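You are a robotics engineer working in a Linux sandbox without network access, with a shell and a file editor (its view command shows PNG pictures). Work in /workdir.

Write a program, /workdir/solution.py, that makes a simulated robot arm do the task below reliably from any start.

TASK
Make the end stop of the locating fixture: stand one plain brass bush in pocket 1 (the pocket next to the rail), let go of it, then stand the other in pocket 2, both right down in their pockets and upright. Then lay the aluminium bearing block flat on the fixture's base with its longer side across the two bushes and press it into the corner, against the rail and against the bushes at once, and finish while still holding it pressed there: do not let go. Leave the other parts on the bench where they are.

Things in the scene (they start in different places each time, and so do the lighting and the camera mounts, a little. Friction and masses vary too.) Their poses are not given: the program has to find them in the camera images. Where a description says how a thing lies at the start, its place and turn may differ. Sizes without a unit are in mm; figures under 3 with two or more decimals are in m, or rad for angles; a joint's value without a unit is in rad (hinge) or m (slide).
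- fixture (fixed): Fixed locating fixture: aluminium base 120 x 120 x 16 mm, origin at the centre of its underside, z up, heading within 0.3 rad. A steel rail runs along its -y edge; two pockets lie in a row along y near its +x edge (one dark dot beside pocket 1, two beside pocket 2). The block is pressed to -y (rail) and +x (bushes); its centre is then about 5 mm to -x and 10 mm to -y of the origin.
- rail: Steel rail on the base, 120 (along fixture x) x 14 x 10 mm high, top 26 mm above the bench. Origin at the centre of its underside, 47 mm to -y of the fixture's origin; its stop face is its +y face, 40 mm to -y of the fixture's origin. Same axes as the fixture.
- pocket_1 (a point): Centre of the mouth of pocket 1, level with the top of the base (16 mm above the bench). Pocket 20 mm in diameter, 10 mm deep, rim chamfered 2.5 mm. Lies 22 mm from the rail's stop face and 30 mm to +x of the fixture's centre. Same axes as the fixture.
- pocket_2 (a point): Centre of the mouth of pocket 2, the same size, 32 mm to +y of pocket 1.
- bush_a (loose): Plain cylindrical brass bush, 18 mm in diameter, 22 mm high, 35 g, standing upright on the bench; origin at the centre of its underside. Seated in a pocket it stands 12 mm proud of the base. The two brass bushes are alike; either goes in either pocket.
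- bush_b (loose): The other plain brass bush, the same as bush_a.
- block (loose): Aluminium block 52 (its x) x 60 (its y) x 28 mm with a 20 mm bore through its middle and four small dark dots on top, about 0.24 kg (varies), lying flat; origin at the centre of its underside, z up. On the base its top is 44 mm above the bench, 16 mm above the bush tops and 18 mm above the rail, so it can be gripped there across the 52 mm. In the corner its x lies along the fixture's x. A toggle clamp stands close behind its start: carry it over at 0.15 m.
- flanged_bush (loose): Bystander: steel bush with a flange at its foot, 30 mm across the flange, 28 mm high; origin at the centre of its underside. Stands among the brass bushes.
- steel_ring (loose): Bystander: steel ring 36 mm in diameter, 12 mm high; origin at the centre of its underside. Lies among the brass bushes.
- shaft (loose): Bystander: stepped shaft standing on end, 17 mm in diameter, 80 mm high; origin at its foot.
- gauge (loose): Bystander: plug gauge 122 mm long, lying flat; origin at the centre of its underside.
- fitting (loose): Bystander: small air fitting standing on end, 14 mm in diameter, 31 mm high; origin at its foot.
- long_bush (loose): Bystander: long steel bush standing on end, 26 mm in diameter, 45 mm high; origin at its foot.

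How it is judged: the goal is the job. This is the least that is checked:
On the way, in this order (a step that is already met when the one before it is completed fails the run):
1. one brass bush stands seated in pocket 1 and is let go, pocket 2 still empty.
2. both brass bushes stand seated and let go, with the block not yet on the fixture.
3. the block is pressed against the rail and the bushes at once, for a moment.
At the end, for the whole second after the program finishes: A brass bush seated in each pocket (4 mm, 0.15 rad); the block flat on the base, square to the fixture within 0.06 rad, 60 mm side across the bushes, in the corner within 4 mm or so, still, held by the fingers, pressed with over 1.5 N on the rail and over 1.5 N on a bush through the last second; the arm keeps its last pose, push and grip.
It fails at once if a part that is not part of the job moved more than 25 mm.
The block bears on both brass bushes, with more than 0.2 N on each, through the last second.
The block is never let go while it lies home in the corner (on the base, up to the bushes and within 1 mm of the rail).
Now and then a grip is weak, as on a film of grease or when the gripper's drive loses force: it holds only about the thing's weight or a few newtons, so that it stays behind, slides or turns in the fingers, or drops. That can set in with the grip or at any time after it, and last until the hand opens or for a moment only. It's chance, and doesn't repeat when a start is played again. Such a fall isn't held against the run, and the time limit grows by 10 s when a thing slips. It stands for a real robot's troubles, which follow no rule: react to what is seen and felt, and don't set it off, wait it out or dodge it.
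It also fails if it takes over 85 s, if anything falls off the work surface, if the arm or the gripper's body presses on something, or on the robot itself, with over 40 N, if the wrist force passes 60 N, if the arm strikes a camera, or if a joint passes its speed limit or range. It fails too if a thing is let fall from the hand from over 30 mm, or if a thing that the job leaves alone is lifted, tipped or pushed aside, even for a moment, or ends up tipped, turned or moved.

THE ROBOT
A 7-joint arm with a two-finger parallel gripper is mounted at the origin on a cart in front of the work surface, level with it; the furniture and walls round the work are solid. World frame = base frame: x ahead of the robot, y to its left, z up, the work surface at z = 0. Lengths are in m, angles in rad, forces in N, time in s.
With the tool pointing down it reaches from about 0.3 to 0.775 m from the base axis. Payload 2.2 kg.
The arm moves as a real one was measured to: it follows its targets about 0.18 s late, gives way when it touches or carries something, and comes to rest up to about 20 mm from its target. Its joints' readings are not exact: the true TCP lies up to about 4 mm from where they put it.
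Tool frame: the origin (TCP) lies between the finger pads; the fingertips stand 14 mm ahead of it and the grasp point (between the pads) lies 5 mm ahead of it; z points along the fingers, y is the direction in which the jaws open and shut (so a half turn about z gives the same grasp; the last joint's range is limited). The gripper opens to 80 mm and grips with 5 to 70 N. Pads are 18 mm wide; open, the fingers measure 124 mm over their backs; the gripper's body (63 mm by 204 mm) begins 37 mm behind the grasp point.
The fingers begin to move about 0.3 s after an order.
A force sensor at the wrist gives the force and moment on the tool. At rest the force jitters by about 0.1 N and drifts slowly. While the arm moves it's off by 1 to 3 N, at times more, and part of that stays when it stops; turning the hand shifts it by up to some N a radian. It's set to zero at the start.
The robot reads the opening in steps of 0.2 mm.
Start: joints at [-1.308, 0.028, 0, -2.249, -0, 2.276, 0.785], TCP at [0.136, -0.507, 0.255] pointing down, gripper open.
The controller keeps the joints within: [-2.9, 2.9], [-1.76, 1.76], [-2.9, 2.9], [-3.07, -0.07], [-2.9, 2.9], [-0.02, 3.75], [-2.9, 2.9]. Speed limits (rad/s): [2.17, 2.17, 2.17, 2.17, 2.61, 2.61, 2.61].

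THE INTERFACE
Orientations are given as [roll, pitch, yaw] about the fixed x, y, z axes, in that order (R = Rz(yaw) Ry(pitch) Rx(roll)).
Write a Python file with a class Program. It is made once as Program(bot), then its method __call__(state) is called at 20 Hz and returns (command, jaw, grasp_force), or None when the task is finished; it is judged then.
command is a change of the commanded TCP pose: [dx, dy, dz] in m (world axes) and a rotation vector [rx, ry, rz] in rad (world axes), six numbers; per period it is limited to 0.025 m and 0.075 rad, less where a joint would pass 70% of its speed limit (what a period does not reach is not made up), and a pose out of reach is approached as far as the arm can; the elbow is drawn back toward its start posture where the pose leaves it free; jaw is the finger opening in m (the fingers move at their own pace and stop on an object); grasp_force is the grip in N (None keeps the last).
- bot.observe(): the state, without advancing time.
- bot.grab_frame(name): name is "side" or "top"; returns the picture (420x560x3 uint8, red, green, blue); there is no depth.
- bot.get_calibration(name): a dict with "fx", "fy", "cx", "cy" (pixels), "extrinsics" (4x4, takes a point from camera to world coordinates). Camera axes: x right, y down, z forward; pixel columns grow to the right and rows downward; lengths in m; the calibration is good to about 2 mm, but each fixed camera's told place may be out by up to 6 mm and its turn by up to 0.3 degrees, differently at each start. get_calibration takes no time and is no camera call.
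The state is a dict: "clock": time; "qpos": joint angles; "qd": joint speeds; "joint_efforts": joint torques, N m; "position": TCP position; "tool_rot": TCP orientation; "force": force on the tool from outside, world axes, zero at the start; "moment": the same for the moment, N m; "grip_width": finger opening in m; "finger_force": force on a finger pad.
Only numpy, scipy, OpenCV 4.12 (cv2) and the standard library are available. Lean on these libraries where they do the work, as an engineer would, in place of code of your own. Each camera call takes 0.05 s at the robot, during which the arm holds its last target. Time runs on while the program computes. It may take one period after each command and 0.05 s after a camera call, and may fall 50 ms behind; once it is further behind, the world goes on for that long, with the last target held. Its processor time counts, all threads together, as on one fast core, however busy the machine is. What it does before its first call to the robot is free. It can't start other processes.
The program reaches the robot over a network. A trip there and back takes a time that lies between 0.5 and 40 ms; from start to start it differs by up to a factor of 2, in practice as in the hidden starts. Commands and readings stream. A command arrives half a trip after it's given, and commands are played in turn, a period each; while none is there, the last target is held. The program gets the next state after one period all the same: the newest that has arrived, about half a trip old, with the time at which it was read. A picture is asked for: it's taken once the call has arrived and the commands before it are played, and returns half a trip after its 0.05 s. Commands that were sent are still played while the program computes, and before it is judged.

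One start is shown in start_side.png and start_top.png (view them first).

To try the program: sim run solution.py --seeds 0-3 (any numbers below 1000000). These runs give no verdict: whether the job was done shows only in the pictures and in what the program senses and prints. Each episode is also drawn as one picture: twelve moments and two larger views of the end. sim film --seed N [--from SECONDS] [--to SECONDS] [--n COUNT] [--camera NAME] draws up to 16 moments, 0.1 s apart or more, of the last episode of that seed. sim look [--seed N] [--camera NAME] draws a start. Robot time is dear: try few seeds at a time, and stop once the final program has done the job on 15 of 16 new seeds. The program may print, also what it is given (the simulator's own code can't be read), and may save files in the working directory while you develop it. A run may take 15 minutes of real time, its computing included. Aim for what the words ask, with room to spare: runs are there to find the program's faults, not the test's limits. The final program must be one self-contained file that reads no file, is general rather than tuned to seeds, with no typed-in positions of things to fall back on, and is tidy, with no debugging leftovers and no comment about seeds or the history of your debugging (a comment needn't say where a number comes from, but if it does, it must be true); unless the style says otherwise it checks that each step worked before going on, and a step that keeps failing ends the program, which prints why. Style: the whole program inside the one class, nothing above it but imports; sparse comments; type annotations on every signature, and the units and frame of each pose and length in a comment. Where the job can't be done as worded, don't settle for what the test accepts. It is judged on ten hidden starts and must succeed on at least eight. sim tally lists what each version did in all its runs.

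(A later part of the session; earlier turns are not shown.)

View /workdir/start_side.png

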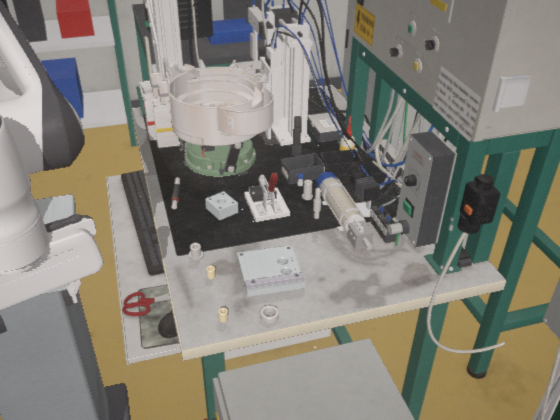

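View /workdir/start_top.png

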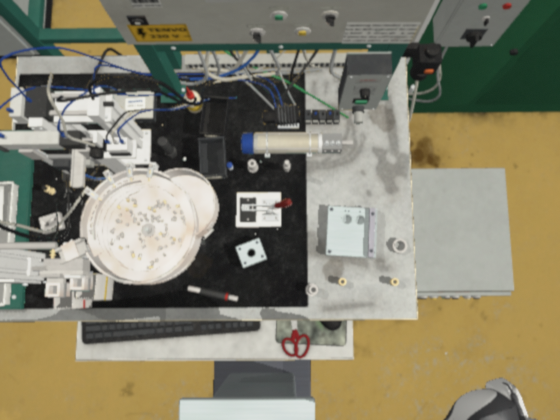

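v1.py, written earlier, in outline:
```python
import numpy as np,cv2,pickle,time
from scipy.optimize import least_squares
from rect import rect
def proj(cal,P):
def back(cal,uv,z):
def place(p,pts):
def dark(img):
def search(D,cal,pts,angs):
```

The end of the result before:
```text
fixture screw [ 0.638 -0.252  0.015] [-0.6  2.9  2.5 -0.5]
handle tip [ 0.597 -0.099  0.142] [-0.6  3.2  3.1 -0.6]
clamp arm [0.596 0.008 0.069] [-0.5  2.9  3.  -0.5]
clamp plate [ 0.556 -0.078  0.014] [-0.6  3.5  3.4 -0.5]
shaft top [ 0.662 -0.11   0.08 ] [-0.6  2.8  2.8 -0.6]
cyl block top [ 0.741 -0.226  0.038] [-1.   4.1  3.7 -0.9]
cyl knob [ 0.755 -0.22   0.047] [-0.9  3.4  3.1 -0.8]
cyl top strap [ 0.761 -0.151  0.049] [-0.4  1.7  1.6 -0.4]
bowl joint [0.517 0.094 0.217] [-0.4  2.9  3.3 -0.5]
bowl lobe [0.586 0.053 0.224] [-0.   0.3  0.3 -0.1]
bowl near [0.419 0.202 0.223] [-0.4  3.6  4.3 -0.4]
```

```bash
cd /workdir; cat > v5.py <<'E'
from v1 import *
rows=[]
for s in (4,5,6,8,11,15,16,20,23):
    d=pickle.load(open(f'data/seed{s}.pkl','rb'));r=[]
    for cam in('top','side'):
        im=np.mean(d[cam],0).astype('f');v=rect(im,d[cam+'_cal'],.015,x0=.33,x1=.73,y0=-.42,y1=.1,res=.002)
        g=v.mean(2);w=np.median(v[g>np.percentile(g,60)],0);v=v/w
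        Y=(v[...,0]+v[...,1])/2-v[...,2];r.append(np.clip(Y*900+50,0,255))
        if cam=='top':
            g=v.mean(2);r.append(g*180);th=cv2.morphologyEx(g,cv2.MORPH_TOPHAT,cv2.getStructuringElement(2,(11,11)));r.append(np.clip(th*900,0,255));r.append((th>.07)*255)
            r.append((v[...,0]>2*np.maximum(v[...,1],v[...,2])+.03)*255)
    rows.append(np.hstack(r))
cv2.imwrite('/tmp/a.png',np.vstack(rows).clip(0,255).astype('u1'))
E
python3 v5.py
```

View /tmp/a.png

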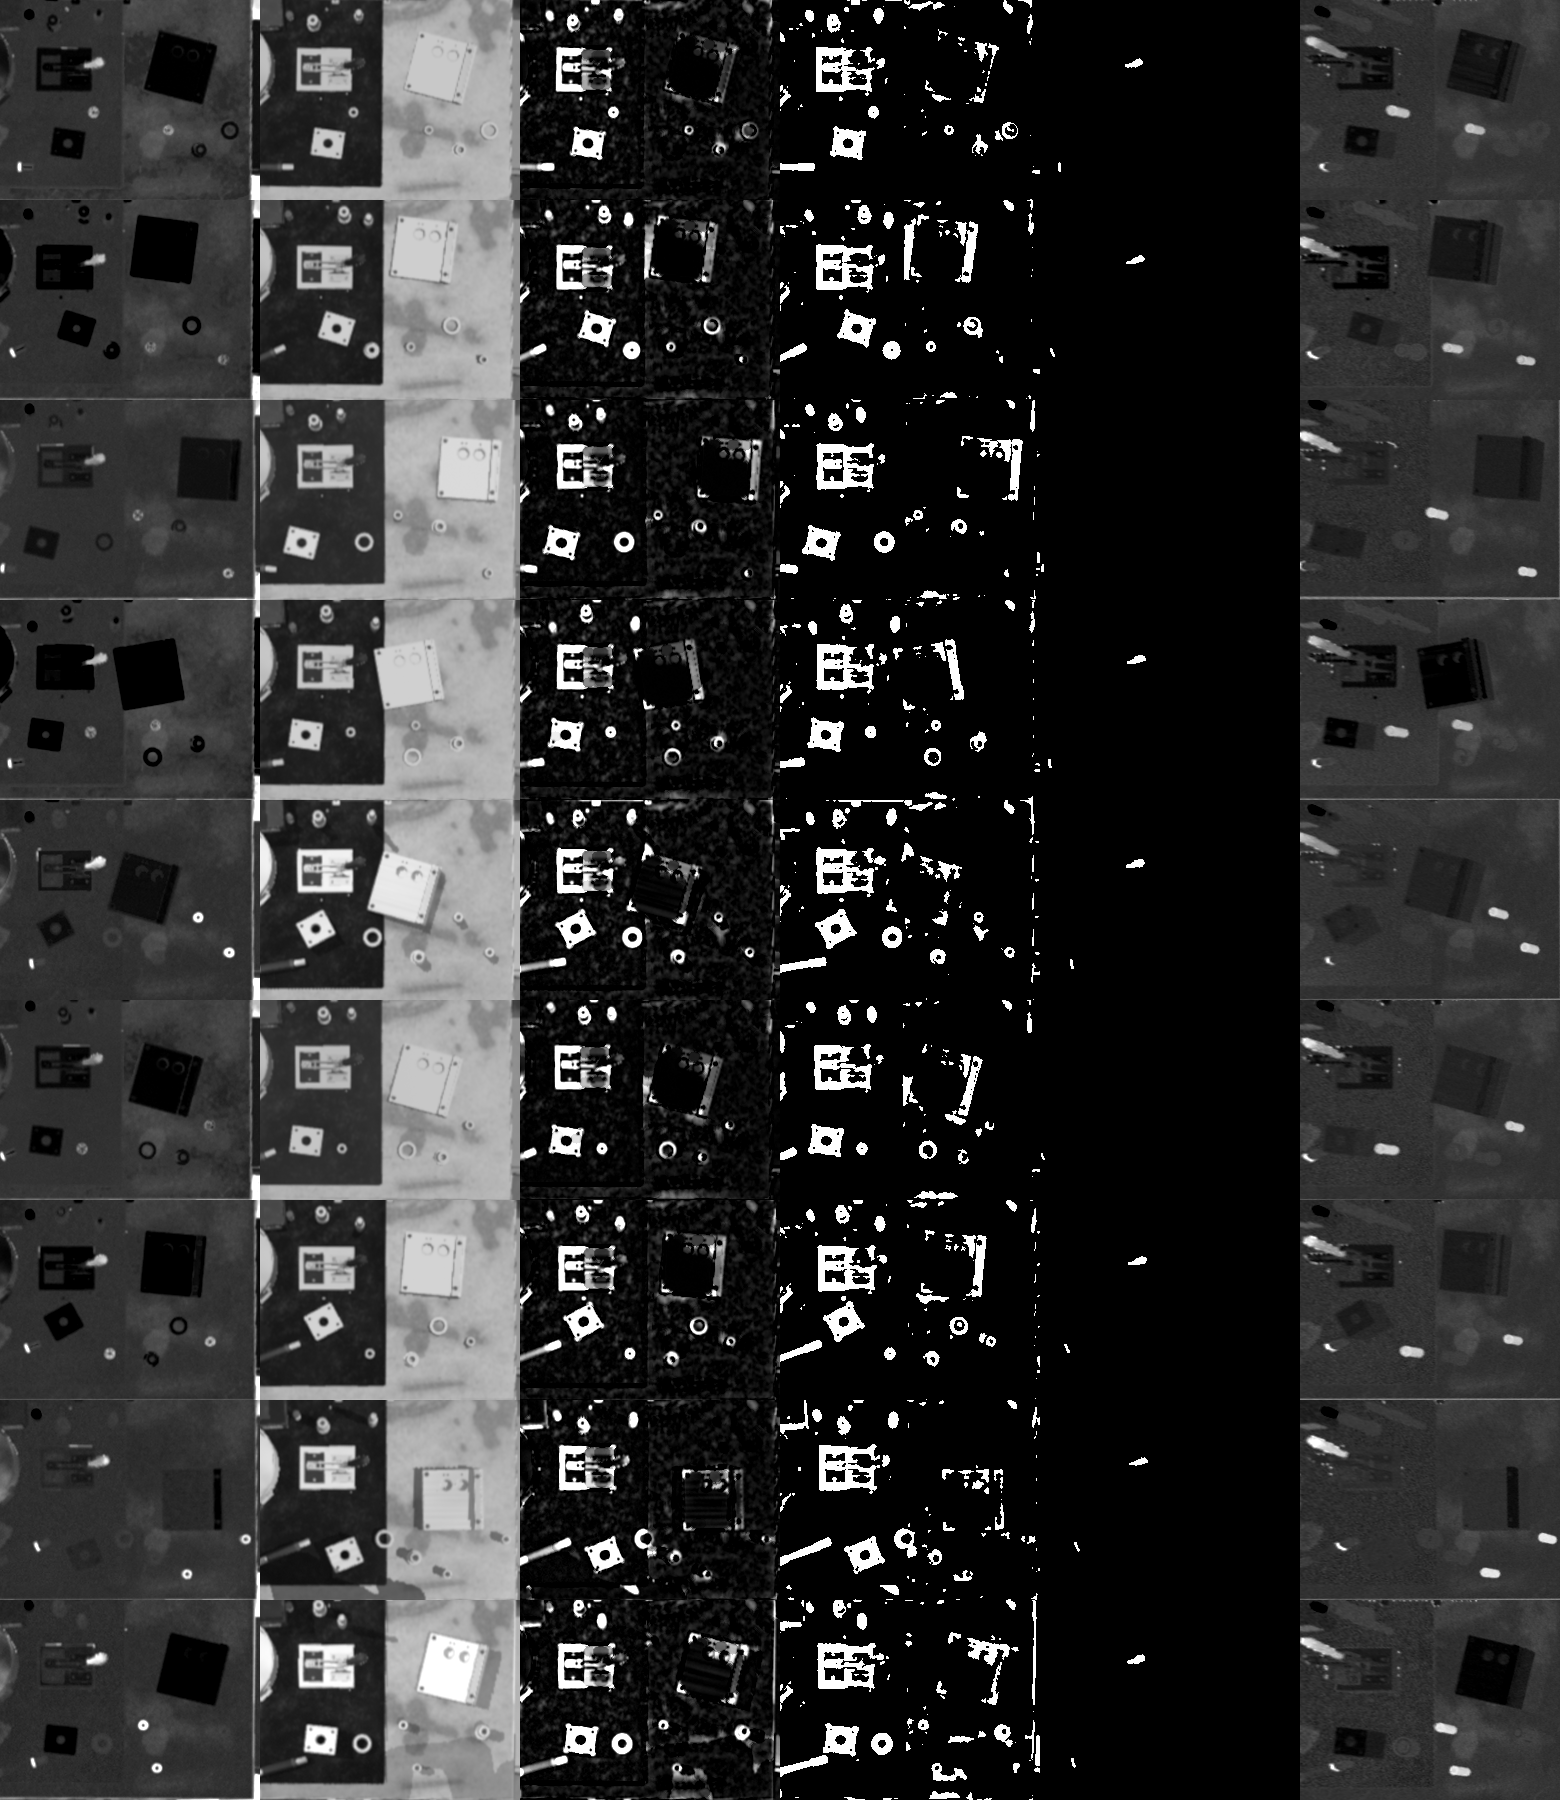

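```bash
cd /workdir; cat > solution.py <<'E'
from collections import deque
from typing import Any, Generator

import cv2
import numpy as np
from scipy import ndimage
from scipy.optimize import least_squares
from scipy.spatial import cKDTree
from scipy.spatial.transform import Rotation
from scipy.special import expit


class Program:
    """Seats two bushes in the fixture, then holds the block pressed into the corner.

    Units are m, rad, N and s throughout. Frames:
      scene:   the world as the top camera tells it, bench at z = 0. The arm is
               registered to it by touching the fixture.
      fixture, block: origin at the centre of the underside, z up.
    A flat pose is [x, y, heading] in the scene. A hand pose is [x, y, z, heading, tilt]:
    the point between the fingertips in the scene, the direction of the jaw axis, and
    the turn about that axis away from pointing down.
    """

    class Fault(Exception):
        """A step did not work."""

    Steps = Generator[np.ndarray, None, Any]  # yields one command per period

    DT = 0.05  # s
    TRIES = 4
    UP = np.array([0.0, 0.0, 1.0])

    # Fixture features, m, fixture frame.
    BASE_HALF, BASE_TOP, RAIL_TOP, RAIL_FACE = 0.060, 0.016, 0.026, -0.040
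    POCKET_FLOOR = 0.006
    POCKETS = np.array([[0.030, -0.018, 0.016], [0.030, 0.014, 0.016]])
    SCREWS = np.array([[0.052, 0.052, 0.016], [-0.052, 0.052, 0.016],
                       [0.045, -0.047, 0.026], [-0.045, -0.047, 0.026]])
    BASE_PLAIN = np.array([[-0.03, 0.03, 0.016], [-0.03, -0.01, 0.016], [0.0, 0.04, 0.016]])
    CORNER = np.array([-0.004, -0.010, 0.016])  # block origin when pressed home
    LANDING = np.array([-0.013, -0.001, 0.016])  # set-down spot, clear of rail and pockets

    # Part sizes, m; block points in the block frame.
    BUSH_RADIUS, BUSH_BORE, BUSH_HEIGHT = 0.009, 0.0045, 0.022
    BLOCK_WIDTH, BLOCK_HEIGHT = 0.052, 0.028
    BLOCK_DOTS = np.array([[x, y, 0.028] for x in (-0.018, 0.018) for y in (-0.022, 0.022)])
    BLOCK_PLAIN = np.array([[0.018, 0, 0.028], [-0.018, 0, 0.028],
                            [0, 0.021, 0.028], [0, -0.021, 0.028]])

    # Hand, m: fingertips ahead of the TCP, half sizes of the shut fingertips, grip depths.
    TIP_AHEAD, TIP_HALF_WIDTH, TIP_HALF_THICK = 0.014, 0.009, 0.009
    BUSH_GRIP, BLOCK_GRIP = 0.009, 0.012
    BUSH_JAW, FULL_JAW = 0.032, 0.080

    # Heights of a carried part's underside above the bench, m.
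    BUSH_CARRY, BLOCK_CARRY = 0.040, 0.150
    PARK = np.array([0.28, -0.42, 0.15, 0.0, 0.0])  # hand pose out of both cameras' way

    # Part of the bench that is searched, m, scene frame.
    CELL = 0.002
    GRID = np.stack(np.meshgrid(np.arange(0.335, 0.73, CELL), np.arange(-0.415, 0.10, CELL),
                                [0.0], indexing="ij"), axis=-1)[:, :, 0]

    # Arm model: modified DH rows (a in m, d in m, alpha in rad), the approximate stiffness
    # of its controller (N m/rad, N/m) and the joint friction that is fed forward (N m).
    LINKS = np.array([[0, 0, 0, 0.0825, -0.0825, 0, 0.088], [0.333, 0, 0.316, 0, 0.384, 0, 0],
                      np.array([0, -1, 1, 1, -1, 1, 1]) * np.pi / 2]).T
    JOINT_STIFFNESS = np.diag([40.0, 30, 50, 25, 35, 25, 10])
    TOOL_STIFFNESS = np.diag([400.0, 400, 400, 15, 15, 15])
    FRICTION = 0.75 * np.array([0.75, 1.2, 0.6, 1.2, 0.4, 0.55, 0.33])

    CORNER_LOAD = np.array([-26.0, 10.0, 6.0])  # N on the block, fixture axes

    def __init__(self, bot: Any) -> None:
        self.bot = bot
        self.cameras = {name: bot.get_calibration(name) for name in ("top", "side")}
        self.state = bot.observe()
        self.offset = np.zeros(3)  # arm readings minus scene, m
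        self.goal = np.r_[self._tip(), self.state["tool_rot"][2] - np.pi / 2, 0.0]  # hand pose
        self.trail = deque([self.goal.copy()] * 6, maxlen=6)
        self.sent = (np.array(self.state["position"]), self._turn())  # TCP pose, arm frame
        self.trim = np.zeros(6)  # m and rad added to the goal, world axes
        self.aim = np.r_[self.goal[:3], np.zeros(3)]
        self.friction = np.zeros(7)
        self.push = np.zeros(6)  # N and N m the tool is to exert, world axes
        self.tracked = np.eye(6)  # projects onto the directions under position control
        self.wrenches = deque([np.zeros(6)], maxlen=5)
        self.tare = np.zeros(6)
        self.jaw, self.grip = 0.0, 40.0
        self.held_width = 0.0  # m, 0 while the hand is empty
        self.program = self._job()

    def __call__(self, state: dict) -> tuple[np.ndarray, float, float] | None:
        self.state = state
        self.wrenches.append(np.r_[state["force"], state["moment"]])
        try:
            return next(self.program), self.jaw, self.grip
        except StopIteration:
            print("Done: the block is held against the rail and both bushes.")
        except self.Fault as why:
            print(f"Stopped: {why}.")
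        return None

    # ---- The job ----

    def _job(self) -> Steps:
        self._find_fixture()
        self._survey()
        if len(self.bushes) < 2 or self.block is None:
            raise self.Fault("the two brass bushes and the block are not all in view")
        yield from self._register_arm()
        for pocket in (0, 1):
            yield from self._seat_bush(pocket)
        yield from self._fit_block()

    def _register_arm(self) -> Steps:
        """Finds self.offset by touching the base's top, the rail's face and the base's -x side."""
        along, across = self._axes(self.fixture[2])[:2]
        yield from self._move(self._at([-0.030, -0.016, 0.10]))
        yield from self._move(self._at([-0.030, -0.016, self.BASE_TOP + 0.012]))
        yield from self._touch(-self.UP, 0.022, "the base")
        self._shift_offset((self._tip()[2] - self.BASE_TOP) * self.UP)

        yield from self._move(self._at([-0.030, -0.018, self.BASE_TOP + 0.004]))
        yield from self._touch(-across, 0.026, "the rail")
        self._shift_offset((self._tip_on_fixture()[1] - self.RAIL_FACE - self.TIP_HALF_WIDTH) * across)

        contact_x = -self.BASE_HALF - self.TIP_HALF_THICK
        lane = max(np.arange(-0.025, 0.046, 0.005), key=self._lane_clearance)
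        yield from self._move(self._at([-0.032, -0.020, 0.036]))
        for gap in (0.009, 0.017):
            yield from self._move(self._at([contact_x - gap, lane, 0.034]))
            yield from self._move(self._at([contact_x - gap, lane, self.BASE_TOP + 0.006]))
            if not (yield from self._feel(-self.UP, 0.012)):
                break
        else:
            raise self.Fault("no room to touch the side of the base")
        yield from self._touch(along, gap + 0.014, "the side of the base")
        self._shift_offset((self._tip_on_fixture()[0] - contact_x) * along)
        yield from self._move(self._at([contact_x - 0.004, lane, self.BASE_TOP - 0.002]))
        yield from self._rise(0.045)

    def _seat_bush(self, pocket: int) -> Steps:
        for _ in range(self.TRIES):
            try:
                if not self.bushes:
                    raise self.Fault("no loose brass bush is in view")
                centre, lying_heading = self.bushes.pop(0)
                if lying_heading is not None:
                    yield from self._stand_bush_up(centre, lying_heading)
                    yield from self._look_again()
                    continue
                foot_in_hand = yield from self._pick_bush(centre)
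                yield from self._insert_bush(pocket, foot_in_hand)
                if not self._seated(pocket):
                    raise self.Fault("the bush is not seen seated")
                return
            except self.Fault as why:
                print(f"Pocket {pocket + 1}: {why}.")
                yield from self._look_again()
                if self._seated(pocket):
                    return
        raise self.Fault(f"could not seat a bush in pocket {pocket + 1}")

    def _pick_bush(self, centre: np.ndarray) -> Steps:
        """Lifts the upright bush at centre (scene); returns its foot from the tips (hand axes)."""
        headings = np.arange(-1.9, 1.25, 0.1)
        merit = [min(self._hand_clearance(centre, h), 0.012) - 0.002 * abs(h - self._bush_heading())
                 for h in headings]
        heading = headings[np.argmax(merit)]
        top = centre[2] + self.BUSH_HEIGHT / 2
        self.jaw = self.BUSH_JAW
        yield from self._travel(np.r_[centre[:2], max(top + 0.012, 0.040), heading, 0.0])
        yield from self._grasp(np.r_[centre[:2], top - self.BUSH_GRIP, heading, 0.0],
                               2 * self.BUSH_RADIUS, 40.0)
        foot = self._axes(heading) @ (centre - self.BUSH_HEIGHT / 2 * self.UP - self._tip())
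        foot[0] = 0.0  # the jaws centre it
        yield from self._rise(self.BUSH_CARRY - foot[2])
        return foot

    def _insert_bush(self, pocket: int, foot_in_hand: np.ndarray) -> Steps:
        """Puts the held bush down in its pocket and lets go; foot_in_hand is in m, hand axes."""
        heading = self._bush_heading()
        mouth = self._to_scene(self.fixture, self.POCKETS[pocket]) - foot_in_hand @ self._axes(heading)
        depth = self.BASE_TOP - self.POCKET_FLOOR
        yield from self._move(np.r_[mouth[:2], self.goal[2], heading, 0.0])
        for dx, dy in 0.004 * np.array([[0, 0], [0, 1], [0, -1], [1, 0], [-1, 0]]):
            yield from self._move(np.r_[mouth + [dx, dy, 0.008], heading, 0.0])
            yield from self._settle(0.0008)
            yield from self._feel(-self.UP, 0.008 + depth + 0.002, speed=0.022)
            yield from self._work_in(mouth[2] - depth + 0.0012)
            if self._tip()[2] < mouth[2] - depth / 2:
                break
            yield from self._rise(mouth[2] + 0.006)
        else:
            raise self.Fault("the bush does not enter the pocket")
        yield from self._release(self.BUSH_JAW - 0.004)
        yield from self._rise(0.075)
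        yield from self._wait(0.15)

    def _work_in(self, seated_z: float) -> Steps:
        """Presses down, yielding sideways, until the tips are at seated_z (m, scene) or stall."""
        self.tracked = np.diag([0.0, 0, 0, 1, 1, 1])
        heights = deque(maxlen=16)
        for _ in range(60):
            force, z = self._load()[:3], self._tip()[2]
            heights.append(z)
            if z < seated_z or (len(heights) == heights.maxlen and heights[0] - z < 0.0002):
                break
            self.push[2] = np.clip(self.push[2] - 3.0 * self.DT * (12.0 - force[2]), -18.0, 0.0)
            self.goal[:2] += self.DT * np.clip(0.003 * force[:2], -0.012, 0.012)
            yield from self._tick()
        self._relax()

    def _stand_bush_up(self, centre: np.ndarray, axis_heading: float) -> Steps:
        """Grips a lying bush (centre in the scene) aslant and stands it on the base."""
        pick_tilt, place_tilt = -0.5, 0.85
        heading = self._reachable(axis_heading + np.pi / 2)
        tip = centre + np.array([0.0, 0.0, -0.003]) @ self._axes(heading)
        self.jaw = self.BUSH_JAW
        yield from self._travel(np.r_[tip + 0.035 * self.UP, heading, pick_tilt])
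        yield from self._move(np.r_[tip + 0.018 * self.UP, heading, pick_tilt])
        yield from self._grasp(np.r_[tip, heading, pick_tilt], 2 * self.BUSH_RADIUS, 40.0)
        yield from self._rise(0.065)
        yield from self._move(np.r_[self._at([-0.025, 0.015, 0.065])[:3], 0.0, place_tilt])
        yield from self._move(np.r_[self.goal[:2], self.BASE_TOP + 0.022, self.goal[3:]])
        yield from self._touch(-self.UP, 0.020, "the base")
        yield from self._release(self.BUSH_JAW + 0.01)
        yield from self._rise(0.075)

    def _fit_block(self) -> Steps:
        for _ in range(self.TRIES):
            try:
                if self.block is None:
                    raise self.Fault("the block is not in view")
                origin_in_hand = yield from self._fetch_block()
                yield from self._land_block(origin_in_hand)
                return
            except self.Fault as why:
                print(f"Block: {why}.")
                yield from self._look_again()
                for pocket in (0, 1):
                    if not self._seated(pocket):
                        raise self.Fault(f"the bush in pocket {pocket + 1} is no longer seated")
        raise self.Fault("could not press the block into the corner")

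    def _fetch_block(self) -> Steps:
        """Carries the block over the landing spot; returns its origin from the tips (hand axes)."""
        top, heading = self.block[:3], self._reachable(self.block[3])
        # The long hand comes and goes on the robot's side, below what overhangs the block.
        back = -0.045 * self._axes(heading)[0]
        above = top + 0.008 * self.UP
        self.jaw = self.FULL_JAW
        yield from self._travel(np.r_[above + back, heading, 0.0], height=0.13)
        yield from self._move(np.r_[above, heading, 0.0])
        self.jaw = self.BLOCK_WIDTH + 0.016
        yield from self._grasp(np.r_[top - self.BLOCK_GRIP * self.UP, heading, 0.0], self.BLOCK_WIDTH, 60.0)
        origin = self._axes(heading) @ (top - self.BLOCK_HEIGHT * self.UP - self._tip())
        origin[0] = 0.0
        yield from self._rise(self.goal[2] + 0.022)
        landing = self._at(self.LANDING - origin)
        if np.linalg.norm(landing[:2] - top[:2]) > 0.10:
            yield from self._move(self.goal + np.r_[back + 0.02 * self.UP, 0.0, 0.0])
            yield from self._rise(self.BLOCK_CARRY - origin[2])
        else:
            yield from self._rise(self.BUSH_CARRY - origin[2])
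        yield from self._move(np.r_[landing[:2], self.goal[2], landing[3:]])
        return origin

    def _land_block(self, origin_in_hand: np.ndarray) -> Steps:
        """Sets the block on the base and presses it home; origin_in_hand is in m, hand axes."""
        landing = self._at(self.LANDING - origin_in_hand)
        yield from self._move(landing + [0, 0, 0.020, 0, 0])
        yield from self._settle(0.002)
        landed = yield from self._feel(-self.UP, 0.024, speed=0.02, threshold=4.5)
        if not landed or abs(self._tip()[2] - landing[2]) > 0.002:
            raise self.Fault("the block has shifted in the fingers")
        home = self._at(self.CORNER - origin_in_hand)
        home[2] = self._tip()[2]
        try:
            yield from self._press_home(home)
        except self.Fault:
            yield from self._leave_corner(home)
            raise

    def _press_home(self, home: np.ndarray) -> Steps:
        """Loads the rail, then the bushes; home is the hand pose expected in the corner."""
        axes = self._axes(self.fixture[2])
        for axis, wanted in ((1, self.CORNER_LOAD * [0, 1, 1]), (0, self.CORNER_LOAD)):
            # Position control is left only for staying level and, at first, off the bushes.
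            self.tracked = np.diag([0.0, 0, 0, 1, 1, 0])
            self.tracked[:3, :3] = axis * np.outer(axes[0], axes[0])
            loaded = 0
            for _ in range(160):
                gap = axes[axis] @ (home[:3] - self.goal[:3])
                self.goal[:3] += np.clip(gap, -0.0008, 0.0008) * axes[axis]
                error = (wanted - axes @ self._load()[:3]) * [1 - axis, 1, 1]
                self.push[:3] -= self.DT * np.clip(2.0 * error, -14.0, 14.0) @ axes
                twist = self._twist_on_block() if axis == 0 else 0.0
                self.push[5] = np.clip(self.push[5] + 1.5 * self.DT * twist, -1.0, 1.0)
                loaded = loaded + 1 if np.all(abs(error) < [3.0, 2.0, 3.0]) and abs(twist) < 0.06 else 0
                if loaded >= (3 if axis else 8):
                    break
                yield from self._tick()
                self._check_block_grip(home)
            else:
                raise self.Fault("the block does not take the load")
        self.tracked = np.zeros((6, 6))
        for _ in range(12):
            yield from self._tick()
            self._check_block_grip(home)
        if np.any(abs(axes @ self._load()[:3] - self.CORNER_LOAD) > [7.0, 3.5, 5.0]):
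            raise self.Fault("the load on the block does not hold")
        if np.any(abs(axes @ (self._tip() - home[:3]))[:2] > [0.003, 0.006]):
            raise self.Fault("the block has stopped short of the corner")

    def _twist_on_block(self) -> float:
        """Moment (N m) about the upright line where rail and bushes share the load evenly."""
        load = self._load()
        pivot = self._to_scene(self.fixture, self.CORNER + [0.0, 0.005, 0.0])
        return load[5] + np.cross(self._tip() - pivot, load[:3])[2]

    def _check_block_grip(self, home: np.ndarray) -> None:
        x, y, z = self._axes(home[3]) @ (self._tip() - home[:3])
        if x > 0.004 or y < -0.006 or abs(z) > 0.002 or abs(self.state["grip_width"] - self.held_width) > 0.0015:
            raise self.Fault("the block slips in the fingers")

    def _leave_corner(self, home: np.ndarray) -> Steps:
        """Drags the block off the bushes with the flat of a finger, then lets go of it."""
        self._relax()
        self.held_width = 0.0
        yield from self._move(home + np.r_[[-0.014, 0.006, 0.0] @ self._axes(home[3]), 0.0, 0.0], limit=45.0)
        yield from self._settle(0.003)
        yield from self._release(self.BLOCK_WIDTH + 0.014)

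    def _look_again(self) -> Steps:
        """Sets down whatever is still held, clears the view and surveys the bench anew."""
        self._relax()
        try:
            if self.held_width:
                if np.linalg.norm(self._tip_on_fixture()[:2] - self.LANDING[:2]) > 0.02:
                    yield from self._rise(0.06)
                    yield from self._move(np.r_[self._at(self.LANDING)[:2], self.goal[2], self.fixture[2], 0.0])
                    yield from self._move(self._at(self.LANDING + 0.030 * self.UP))
                    yield from self._feel(-self.UP, 0.028, speed=0.025)
                yield from self._release(self.held_width + 0.014)
        except self.Fault as why:
            print(f"Setting down: {why}.")
            if self.held_width:
                raise
        yield from self._rise(0.075)
        if self.goal[4] == 0.0 and self._tip()[1] > self.fixture[1] + 0.10:
            yield from self._move(self.goal + [-0.04, 0, 0, 0, 0])
        yield from self._travel(self.PARK, height=0.13)
        self._survey()

    # ---- Clearances ----

    def _bush_heading(self) -> float:
        """Jaw heading at the pockets: near the fixture's x, swung away from the parts behind it."""
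        return self.fixture[2] + np.clip(-0.1 - self.fixture[2], -0.3, 0.0)

    def _lane_clearance(self, lane: float) -> float:
        """Free space (m) round the fingers beside the base's -x side, at fixture y = lane."""
        spot = self._to_scene(self.fixture, np.array([-self.BASE_HALF - 0.026, lane, 0.0]))
        return min(cKDTree(self.clutter).query(spot[:2])[0], 0.035) - 0.05 * abs(lane + 0.015)

    def _hand_clearance(self, centre: np.ndarray, heading: float) -> float:
        """Free space (m) round the fingers and the hand's body at a bush (centre in the scene)."""
        ends = np.outer([-1.0, 1.0], self._axes(heading)[0, :2])
        things = np.vstack([self.clutter, self._fixture_obstacles(centre)])
        things = things[np.linalg.norm(things - centre[:2], axis=1) > self.BUSH_RADIUS + 0.007]
        fingers = cKDTree(things).query(centre[:2] + 0.022 * ends)[0].min() - 0.013
        body = np.vstack([centre[:2] + reach * ends for reach in (0.03, 0.06, 0.09)])
        return min(fingers, cKDTree(self.handle).query(body)[0].min() - 0.045)

    def _fixture_obstacles(self, centre: np.ndarray) -> np.ndarray:
        """Points (x, y, scene) of the fixture in the way of a grasp at centre (scene)."""
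        points = self.GRID.reshape(-1, 3)
        local = self._to_local(self.fixture, points)
        inside = np.abs(local[:, :2]).max(axis=1) < self.BASE_HALF
        if centre[2] > self.BASE_TOP:
            inside &= local[:, 1] < self.RAIL_FACE
        return np.vstack([points[inside, :2], self.filled])

    # ---- Motion ----

    def _tick(self) -> Steps:
        """Sends one command: the goal, plus integral trim, friction and push feedforward."""
        if self.held_width and self.state["grip_width"] < self.held_width - 0.004:
            self.held_width = 0.0
            raise self.Fault("the part has slipped out of the fingers")
        self.trail.append(self.goal.copy())
        due = np.mean(list(self.trail)[:3], axis=0)  # where the lagging arm should be by now
        error = np.r_[due[:3] - self._tip(), (self._hand_turn(due) * self._turn().inv()).as_rotvec()]
        bound = np.repeat([0.005, 0.02], 3)
        step = 2.5 * self.DT * np.clip(self.tracked @ error, -bound, bound)
        self.trim = np.clip(self.trim + step, -5 * bound, 5 * bound)

        turn, last = self._hand_turn(self.goal), self.trail[-2]
        step += np.r_[self.goal[:3] - last[:3], (turn * self._hand_turn(last).inv()).as_rotvec()]
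        jacobian = self._jacobian()
        self.friction = self.FRICTION * np.clip(
            self.friction / self.FRICTION + np.linalg.pinv(jacobian) @ step / 0.001, -1.0, 1.0)
        stiffness = self.JOINT_STIFFNESS + jacobian.T @ self.TOOL_STIFFNESS @ jacobian
        extra = self.trim + jacobian @ np.linalg.solve(stiffness, self.friction + jacobian.T @ self.push)

        position = self.goal[:3] + self.offset - turn.apply(self.TIP_AHEAD * self.UP) + extra[:3]
        shift = self._cap(position - self.sent[0], 0.024)
        spin = self._cap((Rotation.from_rotvec(extra[3:]) * turn * self.sent[1].inv()).as_rotvec(), 0.072)
        self.sent = (self.sent[0] + shift, Rotation.from_rotvec(spin) * self.sent[1])
        yield np.r_[shift, spin]

    def _wait(self, seconds: float) -> Steps:
        for _ in range(round(seconds / self.DT)):
            yield from self._tick()

    def _move(self, pose: np.ndarray, limit: float = 22.0) -> Steps:
        """Goes straight to a hand pose; a force change of limit (N) counts as a collision."""
        start, force = self.goal.copy(), self.wrenches[-1][:3]
        distance, angle = np.linalg.norm((pose - start)[:3]), np.linalg.norm((pose - start)[3:])
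        duration = max(distance / 0.24, np.sqrt(distance / 0.16), angle / 0.9, np.sqrt(angle / 0.9), self.DT)
        for u in np.linspace(0.0, 1.0, int(np.ceil(duration / self.DT)) + 1)[1:]:
            self.goal = start + (pose - start) * u * u * (3 - 2 * u)
            yield from self._tick()
            if np.linalg.norm(self.wrenches[-1][:3] - force) > limit + 5.0 * angle * u:
                self._relax()
                raise self.Fault("the hand has run into something")

    def _rise(self, z: float) -> Steps:
        """Lifts the fingertips to at least z (m, scene)."""
        if z > self.goal[2]:
            yield from self._move(np.r_[self.goal[:2], z, self.goal[3:]])

    def _travel(self, pose: np.ndarray, height: float = 0.045) -> Steps:
        """Goes to a hand pose with the fingertips at least height (m) above the bench on the way."""
        yield from self._rise(min(height, 0.075))
        yield from self._move(np.r_[pose[:2], max(height, pose[2]), pose[3:]])
        yield from self._move(pose)

    def _settle(self, tolerance: float) -> Steps:
        """Waits, briefly, until the fingertips are within tolerance (m) of the goal."""
        for count in range(30):
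            if count >= 5 and np.linalg.norm(self._tip() - self.goal[:3]) < tolerance:
                return
            yield from self._tick()

    def _feel(self, direction: np.ndarray, reach: float, speed: float = 0.018, threshold: float = 3.5) -> Steps:
        """Creeps up to reach (m) along a scene direction; returns whether it met something."""
        yield from self._settle(0.003)
        self.tare = np.mean(list(self.wrenches)[-3:], axis=0)
        end = direction @ self.goal[:3] + reach
        self.tracked[:3, :3] = np.eye(3) - np.outer(direction, direction)
        pressed = 0
        while pressed < 2 and direction @ self._tip() < end:
            if direction @ self.goal[:3] > end + 0.025:
                raise self.Fault("the arm does not follow")
            self.goal[:3] += speed * self.DT * direction
            yield from self._tick()
            pressed = pressed + 1 if direction @ (self.tare - self.wrenches[-1])[:3] > threshold else 0
        self._relax()
        return pressed >= 2

    def _touch(self, direction: np.ndarray, reach: float, what: str) -> Steps:
        if not (yield from self._feel(direction, reach)):
            raise self.Fault(f"{what} is not felt where it should be")

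    def _relax(self) -> None:
        """Drops any push and returns to position control where the fingertips are."""
        self.push = np.zeros(6)
        self.tracked = np.eye(6)
        self.goal[:3] = self._tip()
        self.trail.extend([self.goal.copy()] * self.trail.maxlen)

    def _shift_offset(self, change: np.ndarray) -> None:
        """Corrects the arm's registration by change (m, scene axes) without moving it."""
        self.offset += change
        self._relax()

    def _grasp(self, pose: np.ndarray, width: float, force: float) -> Steps:
        """Goes down to a hand pose and closes on a part of the given width (m)."""
        yield from self._settle(0.002)
        for _ in range(30):
            if self.state["grip_width"] > self.jaw - 0.002:
                break
            yield from self._tick()
        yield from self._move(pose, limit=10.0)
        yield from self._settle(0.0012)
        if self._tip()[2] > pose[2] + 0.003:
            raise self.Fault("the fingers do not get down beside the part")
        self.jaw, self.grip = 0.0, force
        widths = deque(maxlen=4)
        for count in range(40):
            yield from self._tick()
            widths.append(self.state["grip_width"])
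            if count > 9 and np.ptp(widths) < 0.0005:
                break
        if abs(widths[-1] - width) > 0.003:
            yield from self._release(width + 0.014)
            raise self.Fault("the grasp has missed")
        self.held_width = widths[-1]

    def _release(self, opening: float) -> Steps:
        """Opens the jaws to opening (m)."""
        self.held_width, self.jaw = 0.0, opening
        for _ in range(30):
            yield from self._tick()
            if self.state["grip_width"] > opening - 0.003:
                return
        raise self.Fault("the jaws do not open")

    # ---- Readings and geometry ----

    def _turn(self) -> Rotation:
        return Rotation.from_euler("xyz", self.state["tool_rot"])

    def _tip(self) -> np.ndarray:
        """Point between the fingertips, m, scene frame."""
        return self.state["position"] + self._turn().apply(self.TIP_AHEAD * self.UP) - self.offset

    def _tip_on_fixture(self) -> np.ndarray:
        return self._to_local(self.fixture, self._tip())

    def _load(self) -> np.ndarray:
        """Force (N) and moment (N m) on the tool since it last moved freely, world axes."""
        return np.mean(list(self.wrenches)[-2:], axis=0) - self.tare

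    def _jacobian(self) -> np.ndarray:
        frame, columns = np.eye(4), []
        for (a, d, alpha), q in zip(self.LINKS, self.state["qpos"]):
            link = np.eye(4)
            link[:3, :3] = Rotation.from_euler("XZ", [alpha, q]).as_matrix()
            link[:3, 3] = a, -np.sin(alpha) * d, np.cos(alpha) * d
            frame = frame @ link
            columns.append(np.r_[np.cross(frame[:3, 2], self.state["position"] - frame[:3, 3]), frame[:3, 2]])
        return np.transpose(columns)

    def _at(self, point: np.ndarray | list[float]) -> np.ndarray:
        """Hand pose square to the fixture with the fingertips at point (m, fixture frame)."""
        return np.r_[self._to_scene(self.fixture, np.asarray(point)), self.fixture[2], 0.0]

    def _to_scene(self, flat_pose: np.ndarray, points: np.ndarray) -> np.ndarray:
        return points @ self._axes(flat_pose[2]) + np.r_[flat_pose[:2], 0.0]

    def _to_local(self, flat_pose: np.ndarray, points: np.ndarray) -> np.ndarray:
        return (points - np.r_[flat_pose[:2], 0.0]) @ self._axes(flat_pose[2]).T

    @staticmethod
    def _axes(heading: float) -> np.ndarray:
        """Rows: the x, y and z axes of a frame with this heading, in the scene."""
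        c, s = np.cos(heading), np.sin(heading)
        return np.array([[c, s, 0.0], [-s, c, 0.0], [0.0, 0.0, 1.0]])

    @staticmethod
    def _hand_turn(pose: np.ndarray) -> Rotation:
        return Rotation.from_euler("ZX", pose[3:]) * Rotation.from_euler("xz", [np.pi, np.pi / 2])

    @staticmethod
    def _reachable(heading: float) -> float:
        """The same jaw axis, within the last joint's range."""
        return (heading + 1.8) % np.pi - 1.8

    @staticmethod
    def _cap(vector: np.ndarray, length: float) -> np.ndarray:
        return vector * length / max(np.linalg.norm(vector), length)

    # ---- Vision ----

    def _picture(self, camera: str) -> np.ndarray:
        """A frame, scaled so that the bare bench is about white (1, 1, 1)."""
        image = self.bot.grab_frame(camera).astype(np.float32)
        bench = self._sample(camera, image, self.GRID[::2, ::2]).reshape(-1, 3)
        grey = bench.mean(axis=1)
        return image / np.median(bench[grey > np.percentile(grey, 60)], axis=0)

    def _project(self, camera: str, points: np.ndarray) -> np.ndarray:
        """Pixels (column, row) of scene points."""
        cal = self.cameras[camera]
        local = (points - cal["extrinsics"][:3, 3]) @ cal["extrinsics"][:3, :3]
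        return local[..., :2] / local[..., 2:] * [cal["fx"], cal["fy"]] + [cal["cx"], cal["cy"]]

    def _sample(self, camera: str, image: np.ndarray, points: np.ndarray) -> np.ndarray:
        """The image at a 2-D array of scene points."""
        return cv2.remap(image, self._project(camera, points).astype(np.float32), None, cv2.INTER_LINEAR)

    def _slide_on_ray(self, points: np.ndarray, z: np.ndarray | float) -> np.ndarray:
        """Scene points moved along the top camera's lines of sight to height z (m)."""
        eye = self.cameras["top"]["extrinsics"][:3, 3]
        return eye + (points - eye) * ((z - eye[2]) / (points[..., 2] - eye[2]))[..., None]

    @staticmethod
    def _dark_dots(grey: np.ndarray) -> np.ndarray:
        closed = cv2.morphologyEx(grey, cv2.MORPH_CLOSE, np.ones((5, 5)))
        return (closed - grey) / (closed + 0.2)

    @staticmethod
    def _yellowness(image: np.ndarray) -> np.ndarray:
        return np.minimum(image[..., 0], image[..., 1]) - image[..., 2]

    def _search_dots(self, grey: np.ndarray, dots: np.ndarray, plain: np.ndarray, span: float) -> np.ndarray:
        """Flat pose, heading within span, with dots dark and plain points bright in the top view."""
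        dark = self._dark_dots(grey)
        layers = [(point, self._sample("top", image, self.GRID + point[2] * self.UP))
                  for image, points in ((dark, dots), (np.minimum(grey, 1.0), plain)) for point in points]
        best, pose = -1.0, None
        for heading in np.arange(-span, span, 0.05):
            score = 1.0
            for point, layer in layers:
                row, column = (point @ self._axes(heading))[:2] / self.CELL
                score = score * cv2.warpAffine(layer, np.array([[1, 0, -column], [0, 1, -row]]), layer.shape[::-1])
            _, peak, _, (column, row) = cv2.minMaxLoc(score)
            if peak > best:
                best, pose = peak, np.r_[self.GRID[row, column, :2], heading]
        return pose

    def _fit_dots(self, camera: str, grey: np.ndarray, dots: np.ndarray,
                  pose: np.ndarray) -> tuple[np.ndarray, float]:
        """Refines a flat pose on the dots' sub-pixel centres; also gives the worst miss in pixels."""
        def spot_misfit(p: np.ndarray, pixels: np.ndarray, values: np.ndarray) -> np.ndarray:
            r2 = ((pixels - p[:2]) ** 2).sum(axis=1)
            return (p[2] - p[3] * np.exp(-r2 / (2 * p[4] ** 2)) - values) * np.exp(-r2 / 8.0)

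        def pose_misfit(p: np.ndarray) -> np.ndarray:
            return (self._project(camera, self._to_scene(p, dots)) - centres).ravel()

        centres = []
        for guess in self._project(camera, self._to_scene(pose, dots)):
            pixels = self._window(guess, 3)
            values = grey[pixels[:, 1], pixels[:, 0]]
            start = np.r_[guess, values.max(), np.ptp(values), 1.2]
            slack = np.array([2.0, 2.0, 1.0, 2.0, 0.8])
            centres.append(least_squares(spot_misfit, start, bounds=(start - slack, start + slack),
                                         args=(pixels, values), xtol=1e-4).x[:2])
        fit = least_squares(pose_misfit, pose)
        return fit.x, np.abs(fit.fun).max()

    @staticmethod
    def _window(pixel: np.ndarray, half: int) -> np.ndarray:
        return np.mgrid[-half:half + 1, -half:half + 1].reshape(2, -1).T + np.round(pixel).astype(int)

    def _find_fixture(self) -> None:
        """Sets self.fixture (flat pose) and makes the two cameras agree on it."""
        top, side = (self._picture(camera).mean(axis=2) for camera in ("top", "side"))
        pose = self._search_dots(top, self.SCREWS, self.BASE_PLAIN, 0.4)
        self.fixture, miss = self._fit_dots("top", top, self.SCREWS, pose)
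        if miss > 0.8:
            raise self.Fault("the fixture is not found in the top view")
        shifts = np.mgrid[-25:26, -25:26, 0:1].reshape(3, -1).T * 0.001
        screws = self._to_scene(self.fixture, self.SCREWS) + shifts[:, None]
        shift = shifts[self._sample("side", self._dark_dots(side), screws).prod(axis=1).argmax()]
        pose, miss = self._fit_dots("side", side, self.SCREWS, self.fixture + shift)
        if miss > 1.2:
            raise self.Fault("the fixture is not found in the side view")
        disagreement = np.r_[(pose - self.fixture)[:2], 0.0]
        self.cameras["side"]["extrinsics"][:3, 3] -= disagreement
        self._shift_offset(disagreement / 2)

    def _survey(self) -> None:
        """Finds the loose parts and what is in the hand's way."""
        images = {camera: self._picture(camera) for camera in self.cameras}
        self.block = self._find_block(images)
        self.bushes, self.filled = self._find_bushes(images)

        view = self._sample("top", images["top"], self.GRID + 0.015 * self.UP)
        disc = cv2.getStructuringElement(cv2.MORPH_ELLIPSE, (11, 11))
        bright = cv2.morphologyEx(view.mean(axis=2), cv2.MORPH_TOPHAT, disc) > 0.08
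        off_fixture = np.abs(self._to_local(self.fixture, self.GRID)[..., :2]).max(axis=2) > self.BASE_HALF + 0.005
        self.clutter = self.GRID[bright & off_fixture, :2]

        # The clamp's red handle is the one thing near the parts that reaches the hand's body.
        view = self._sample("top", images["top"], self.GRID + 0.11 * self.UP)
        red = view[..., 0] - view[..., 1] > 0.08 + 0.3 * view[..., 1]
        labels, count = ndimage.label(red)
        if not count:
            raise self.Fault("the toggle clamp is not in view")
        self.handle = self.GRID[labels == 1 + np.bincount(labels[red] - 1).argmax(), :2]

    def _find_block(self, images: dict[str, np.ndarray]) -> np.ndarray | None:
        """[x, y, z, heading] of the centre of the block's top in the scene, or None."""
        top, side = images["top"].mean(axis=2), images["side"].mean(axis=2)
        pose = self._search_dots(top, self.BLOCK_DOTS, self.BLOCK_PLAIN, np.pi / 2)
        pose, miss = self._fit_dots("top", top, self.BLOCK_DOTS, pose)
        if miss > 1.0:
            return None
        # The side view tells the height of the top; it may lean after a fall.
        planes = np.stack(np.meshgrid(np.arange(0.024, 0.062, 0.001), *[np.linspace(-0.4, 0.4, 9)] * 2),
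                          axis=-1).reshape(-1, 3)
        heights = planes[:, :1] + planes[:, 1:] @ self.BLOCK_DOTS[:, :2].T
        dots = self._slide_on_ray(self._to_scene(pose, self.BLOCK_DOTS), heights)
        z = planes[self._sample("side", self._dark_dots(side), dots).prod(axis=1).argmax(), 0]
        for level in (self.BLOCK_HEIGHT, self.BASE_TOP + self.BLOCK_HEIGHT):
            if abs(z - level) < 0.0045:
                z = level
        return np.r_[self._slide_on_ray(np.r_[pose[:2], self.BLOCK_HEIGHT], z), pose[2]]

    def _find_bushes(self, images: dict[str, np.ndarray]) -> tuple[list, np.ndarray]:
        """Loose bushes as (centre, heading of the axis if lying, else None), and the (x, y)
        of the filled pockets; m, scene frame."""
        yellow = {camera: self._yellowness(image) for camera, image in images.items()}
        blobs = {camera: np.maximum(cv2.GaussianBlur(y, (0, 0), 2.0) - cv2.GaussianBlur(y, (0, 0), 5.0), 0)
                 for camera, y in yellow.items()}
        points = self.GRID + (self._support(self.GRID) + self.BUSH_HEIGHT / 2)[..., None] * self.UP
        score = np.sqrt(self._sample("top", blobs["top"], points) * self._sample("side", blobs["side"], points))
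        peaks = (score == ndimage.maximum_filter(score, 9)) & (score > 0.012)
        mouths = self._to_scene(self.fixture, self.POCKETS)
        filled = mouths[[self._seated(pocket, yellow["side"]) for pocket in (0, 1)], :2]
        bushes = []
        for guess in points[peaks][np.argsort(-score[peaks])][:5]:
            if len(bushes) + len(filled) >= 2:
                break
            if np.all(np.linalg.norm(filled - guess[:2], axis=1) > 0.012):
                bushes += self._fit_bush(yellow, guess)
        bushes.sort(key=self._bush_order)
        return bushes, filled

    def _bush_order(self, bush: tuple[np.ndarray, float | None]) -> float:
        return np.linalg.norm(bush[0][:2] - self.fixture[:2])

    def _support(self, points: np.ndarray) -> np.ndarray:
        """Height (m) of the bench or the base under scene points."""
        on_base = np.abs(self._to_local(self.fixture, points)[..., :2]).max(axis=-1) < self.BASE_HALF
        return on_base * self.BASE_TOP

    def _fit_bush(self, yellow: dict[str, np.ndarray], guess: np.ndarray) -> list:
        """Fits an upright and a lying bush near guess (scene); returns the better, if it is one."""
        def shape(p: np.ndarray) -> tuple[np.ndarray, np.ndarray]:
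            upright = len(p) == 2
            z = self._support(guess) + (self.BUSH_HEIGHT / 2 if upright else self.BUSH_RADIUS)
            return np.r_[p[:2], z], self.BUSH_HEIGHT / 2 * (self.UP if upright else self._axes(p[2])[0])

        def misfit(p: np.ndarray, cameras: tuple[str, ...]) -> np.ndarray:
            return np.concatenate([self._brass_misfit(c, yellow[c], guess, [shape(p)]) for c in cameras])

        both = ("top", "side")
        starts = [guess[:2]] + [np.r_[guess[:2], heading] for heading in (0.0, 0.8, 1.6, 2.4)]
        fits = [least_squares(misfit, start, args=(both,), x_scale=[0.001, 0.001, 0.1][:len(start)], max_nfev=8)
                for start in starts]
        best = fits[np.argmin([fit.cost for fit in fits])]
        if best.cost > 0.5:
            return []
        if len(best.x) == 3:
            return [(shape(best.x)[0], best.x[2])]
        return [(shape(least_squares(misfit, best.x, args=(("top",),), x_scale=0.001, max_nfev=8).x)[0], None)]

    def _brass_misfit(self, camera: str, yellow: np.ndarray, around: np.ndarray,
                      cylinders: list[tuple[np.ndarray, np.ndarray]]) -> np.ndarray:
        """Yellowness near a scene point that bushes (centre, half axis; m, scene) leave
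        unexplained, scaled so that its square sums to 1 if they explain nothing."""
        pixels = self._window(self._project(camera, around), 10)
        values = yellow[pixels[:, 1], pixels[:, 0]]
        angles = np.linspace(0, 2 * np.pi, 24, endpoint=False)
        circle = np.c_[np.cos(angles), np.sin(angles)]
        regions = [np.ones(len(pixels))]
        for centre, half in cylinders:
            rim = circle @ np.linalg.svd(half[None])[2][1:] if half[2] == 0 else np.c_[circle, 0 * angles]
            end = centre + half * np.sign(half @ (self.cameras[camera]["extrinsics"][:3, 3] - centre))
            body = np.vstack([centre + side * half + self.BUSH_RADIUS * rim for side in (-1, 1)])
            for outline in (body, end + self.BUSH_RADIUS * rim, end + self.BUSH_BORE * rim):
                extent = (self._project(camera, outline) @ circle.T).max(axis=0)
                regions.append(expit(-(pixels @ circle.T - extent).max(axis=1) / 0.5))
        regions = np.transpose(regions)
        weights = np.linalg.lstsq(regions, values, rcond=1e-3)[0]
        return (regions @ weights - values) / np.linalg.norm(values - values.mean())

    def _seated(self, pocket: int, yellow: np.ndarray | None = None) -> bool:
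        """Whether the side view shows a bush in the pocket with its top at the seated height."""
        def misfit(p: np.ndarray) -> np.ndarray:
            half = (p[1] + 0.001) / 2 * self.UP
            standing = (mouth + [p[0], 0.0, -0.001] + half, half)
            return self._brass_misfit("side", yellow, mouth + proud / 2 * self.UP,
                                      [standing, (other + proud / 2 * self.UP, proud / 2 * self.UP)])

        if yellow is None:
            yellow = self._yellowness(self._picture("side"))
        mouth, other = self._to_scene(self.fixture, self.POCKETS[[pocket, 1 - pocket]])
        proud = self.POCKET_FLOOR + self.BUSH_HEIGHT - self.BASE_TOP
        fit = least_squares(misfit, [0.0, proud], x_scale=0.001, max_nfev=8)
        probes = mouth + np.array([[[0, -0.007, 0.006], [0.018, -0.007, 0.006], [-0.018, -0.007, 0.006]]])
        wall, *beside = self._sample("side", cv2.blur(yellow, (3, 3)), probes)[0]
        return bool(wall - max(beside) > 0.05 and fit.cost < 0.2 and np.abs(fit.x - [0.0, proud]).max() < 0.003)
E
cat > off.py <<'E'
import pickle,time,sys,copy,numpy as np,solution
np.set_printoptions(precision=4,suppress=True,linewidth=200)
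class Bot:
    def __init__(s,d):s.d=d
    def get_calibration(s,n):return copy.deepcopy(s.d[n+'_cal'])
    def grab_frame(s,n):return s.d[n][0]
    def observe(s):return s.d['state']
ls=solution.least_squares;costs=[]
def spy(f,*a,**k):
    r=ls(f,*a,**k)
    if k.get('args')==(('top','side'),):costs.append((r.cost,r.x))
    return r
solution.least_squares=spy
if __name__=='__main__':
  for s in range(24):
    p=solution.Program(Bot(pickle.load(open(f'data/seed{s}.pkl','rb'))));costs.clear()
    t=time.process_time();p._find_fixture();p._survey();t=time.process_time()-t
    print(s,p.fixture,p.block,[(b[0][:2],b[1]) for b in p.bushes],p.handle.mean(0),len(p.handle),round(t,2))
    print('    ',[(round(float(costs[i][0]),2),round(float(min(c[0] for c in costs[i+1:i+5])),2)) for i in range(0,len(costs),5)],[(min(np.linalg.norm(c[1][:2]-b[0][:2]) for c in costs[::5])*1e3).round(1).item() for b in p.bushes],
     'lane',round(max(map(p._lane_clearance,np.arange(-.025,.046,.005))),3),[max((round(float(min(p._hand_clearance(b[0],h),.012)-.002*abs(h-p._bush_heading())),4),round(float(h),1)) for h in np.arange(-1.9,1.25,.1)) for b in p.bushes])
E
OMP_NUM_THREADS=1 python3 off.py
```

```text
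Traceback (most recent call last):
  File "/workdir/off.py", line 17, in <module>
    t=time.process_time();p._find_fixture();p._survey();t=time.process_time()-t
                          ~~~~~~~~~~~~~~~^^
  File "/workdir/solution.py", line 646, in _find_fixture
    self.fixture, miss = self._fit_dots("top", top, self.SCREWS, pose)
                         ~~~~~~~~~~~~~~^^^^^^^^^^^^^^^^^^^^^^^^^^^^^^^
  File "/workdir/solution.py", line 633, in _fit_dots
    centres.append(least_squares(spot_misfit, start, bounds=(start - slack, start + slack),
                   ~~~~~~~~~~~~~^^^^^^^^^^^^^^^^^^^^^^^^^^^^^^^^^^^^^^^^^^^^^^^^^^^^^^^^^^^
  File "/workdir/off.py", line 11, in spy
    if k.get('args')==(('top','side'),):costs.append((r.cost,r.x))
       ^^^^^^^^^^^^^^^^^^^^^^^^^^^^^^^^
ValueError: The truth value of an array with more than one element is ambiguous. Use a.any() or a.all()
```

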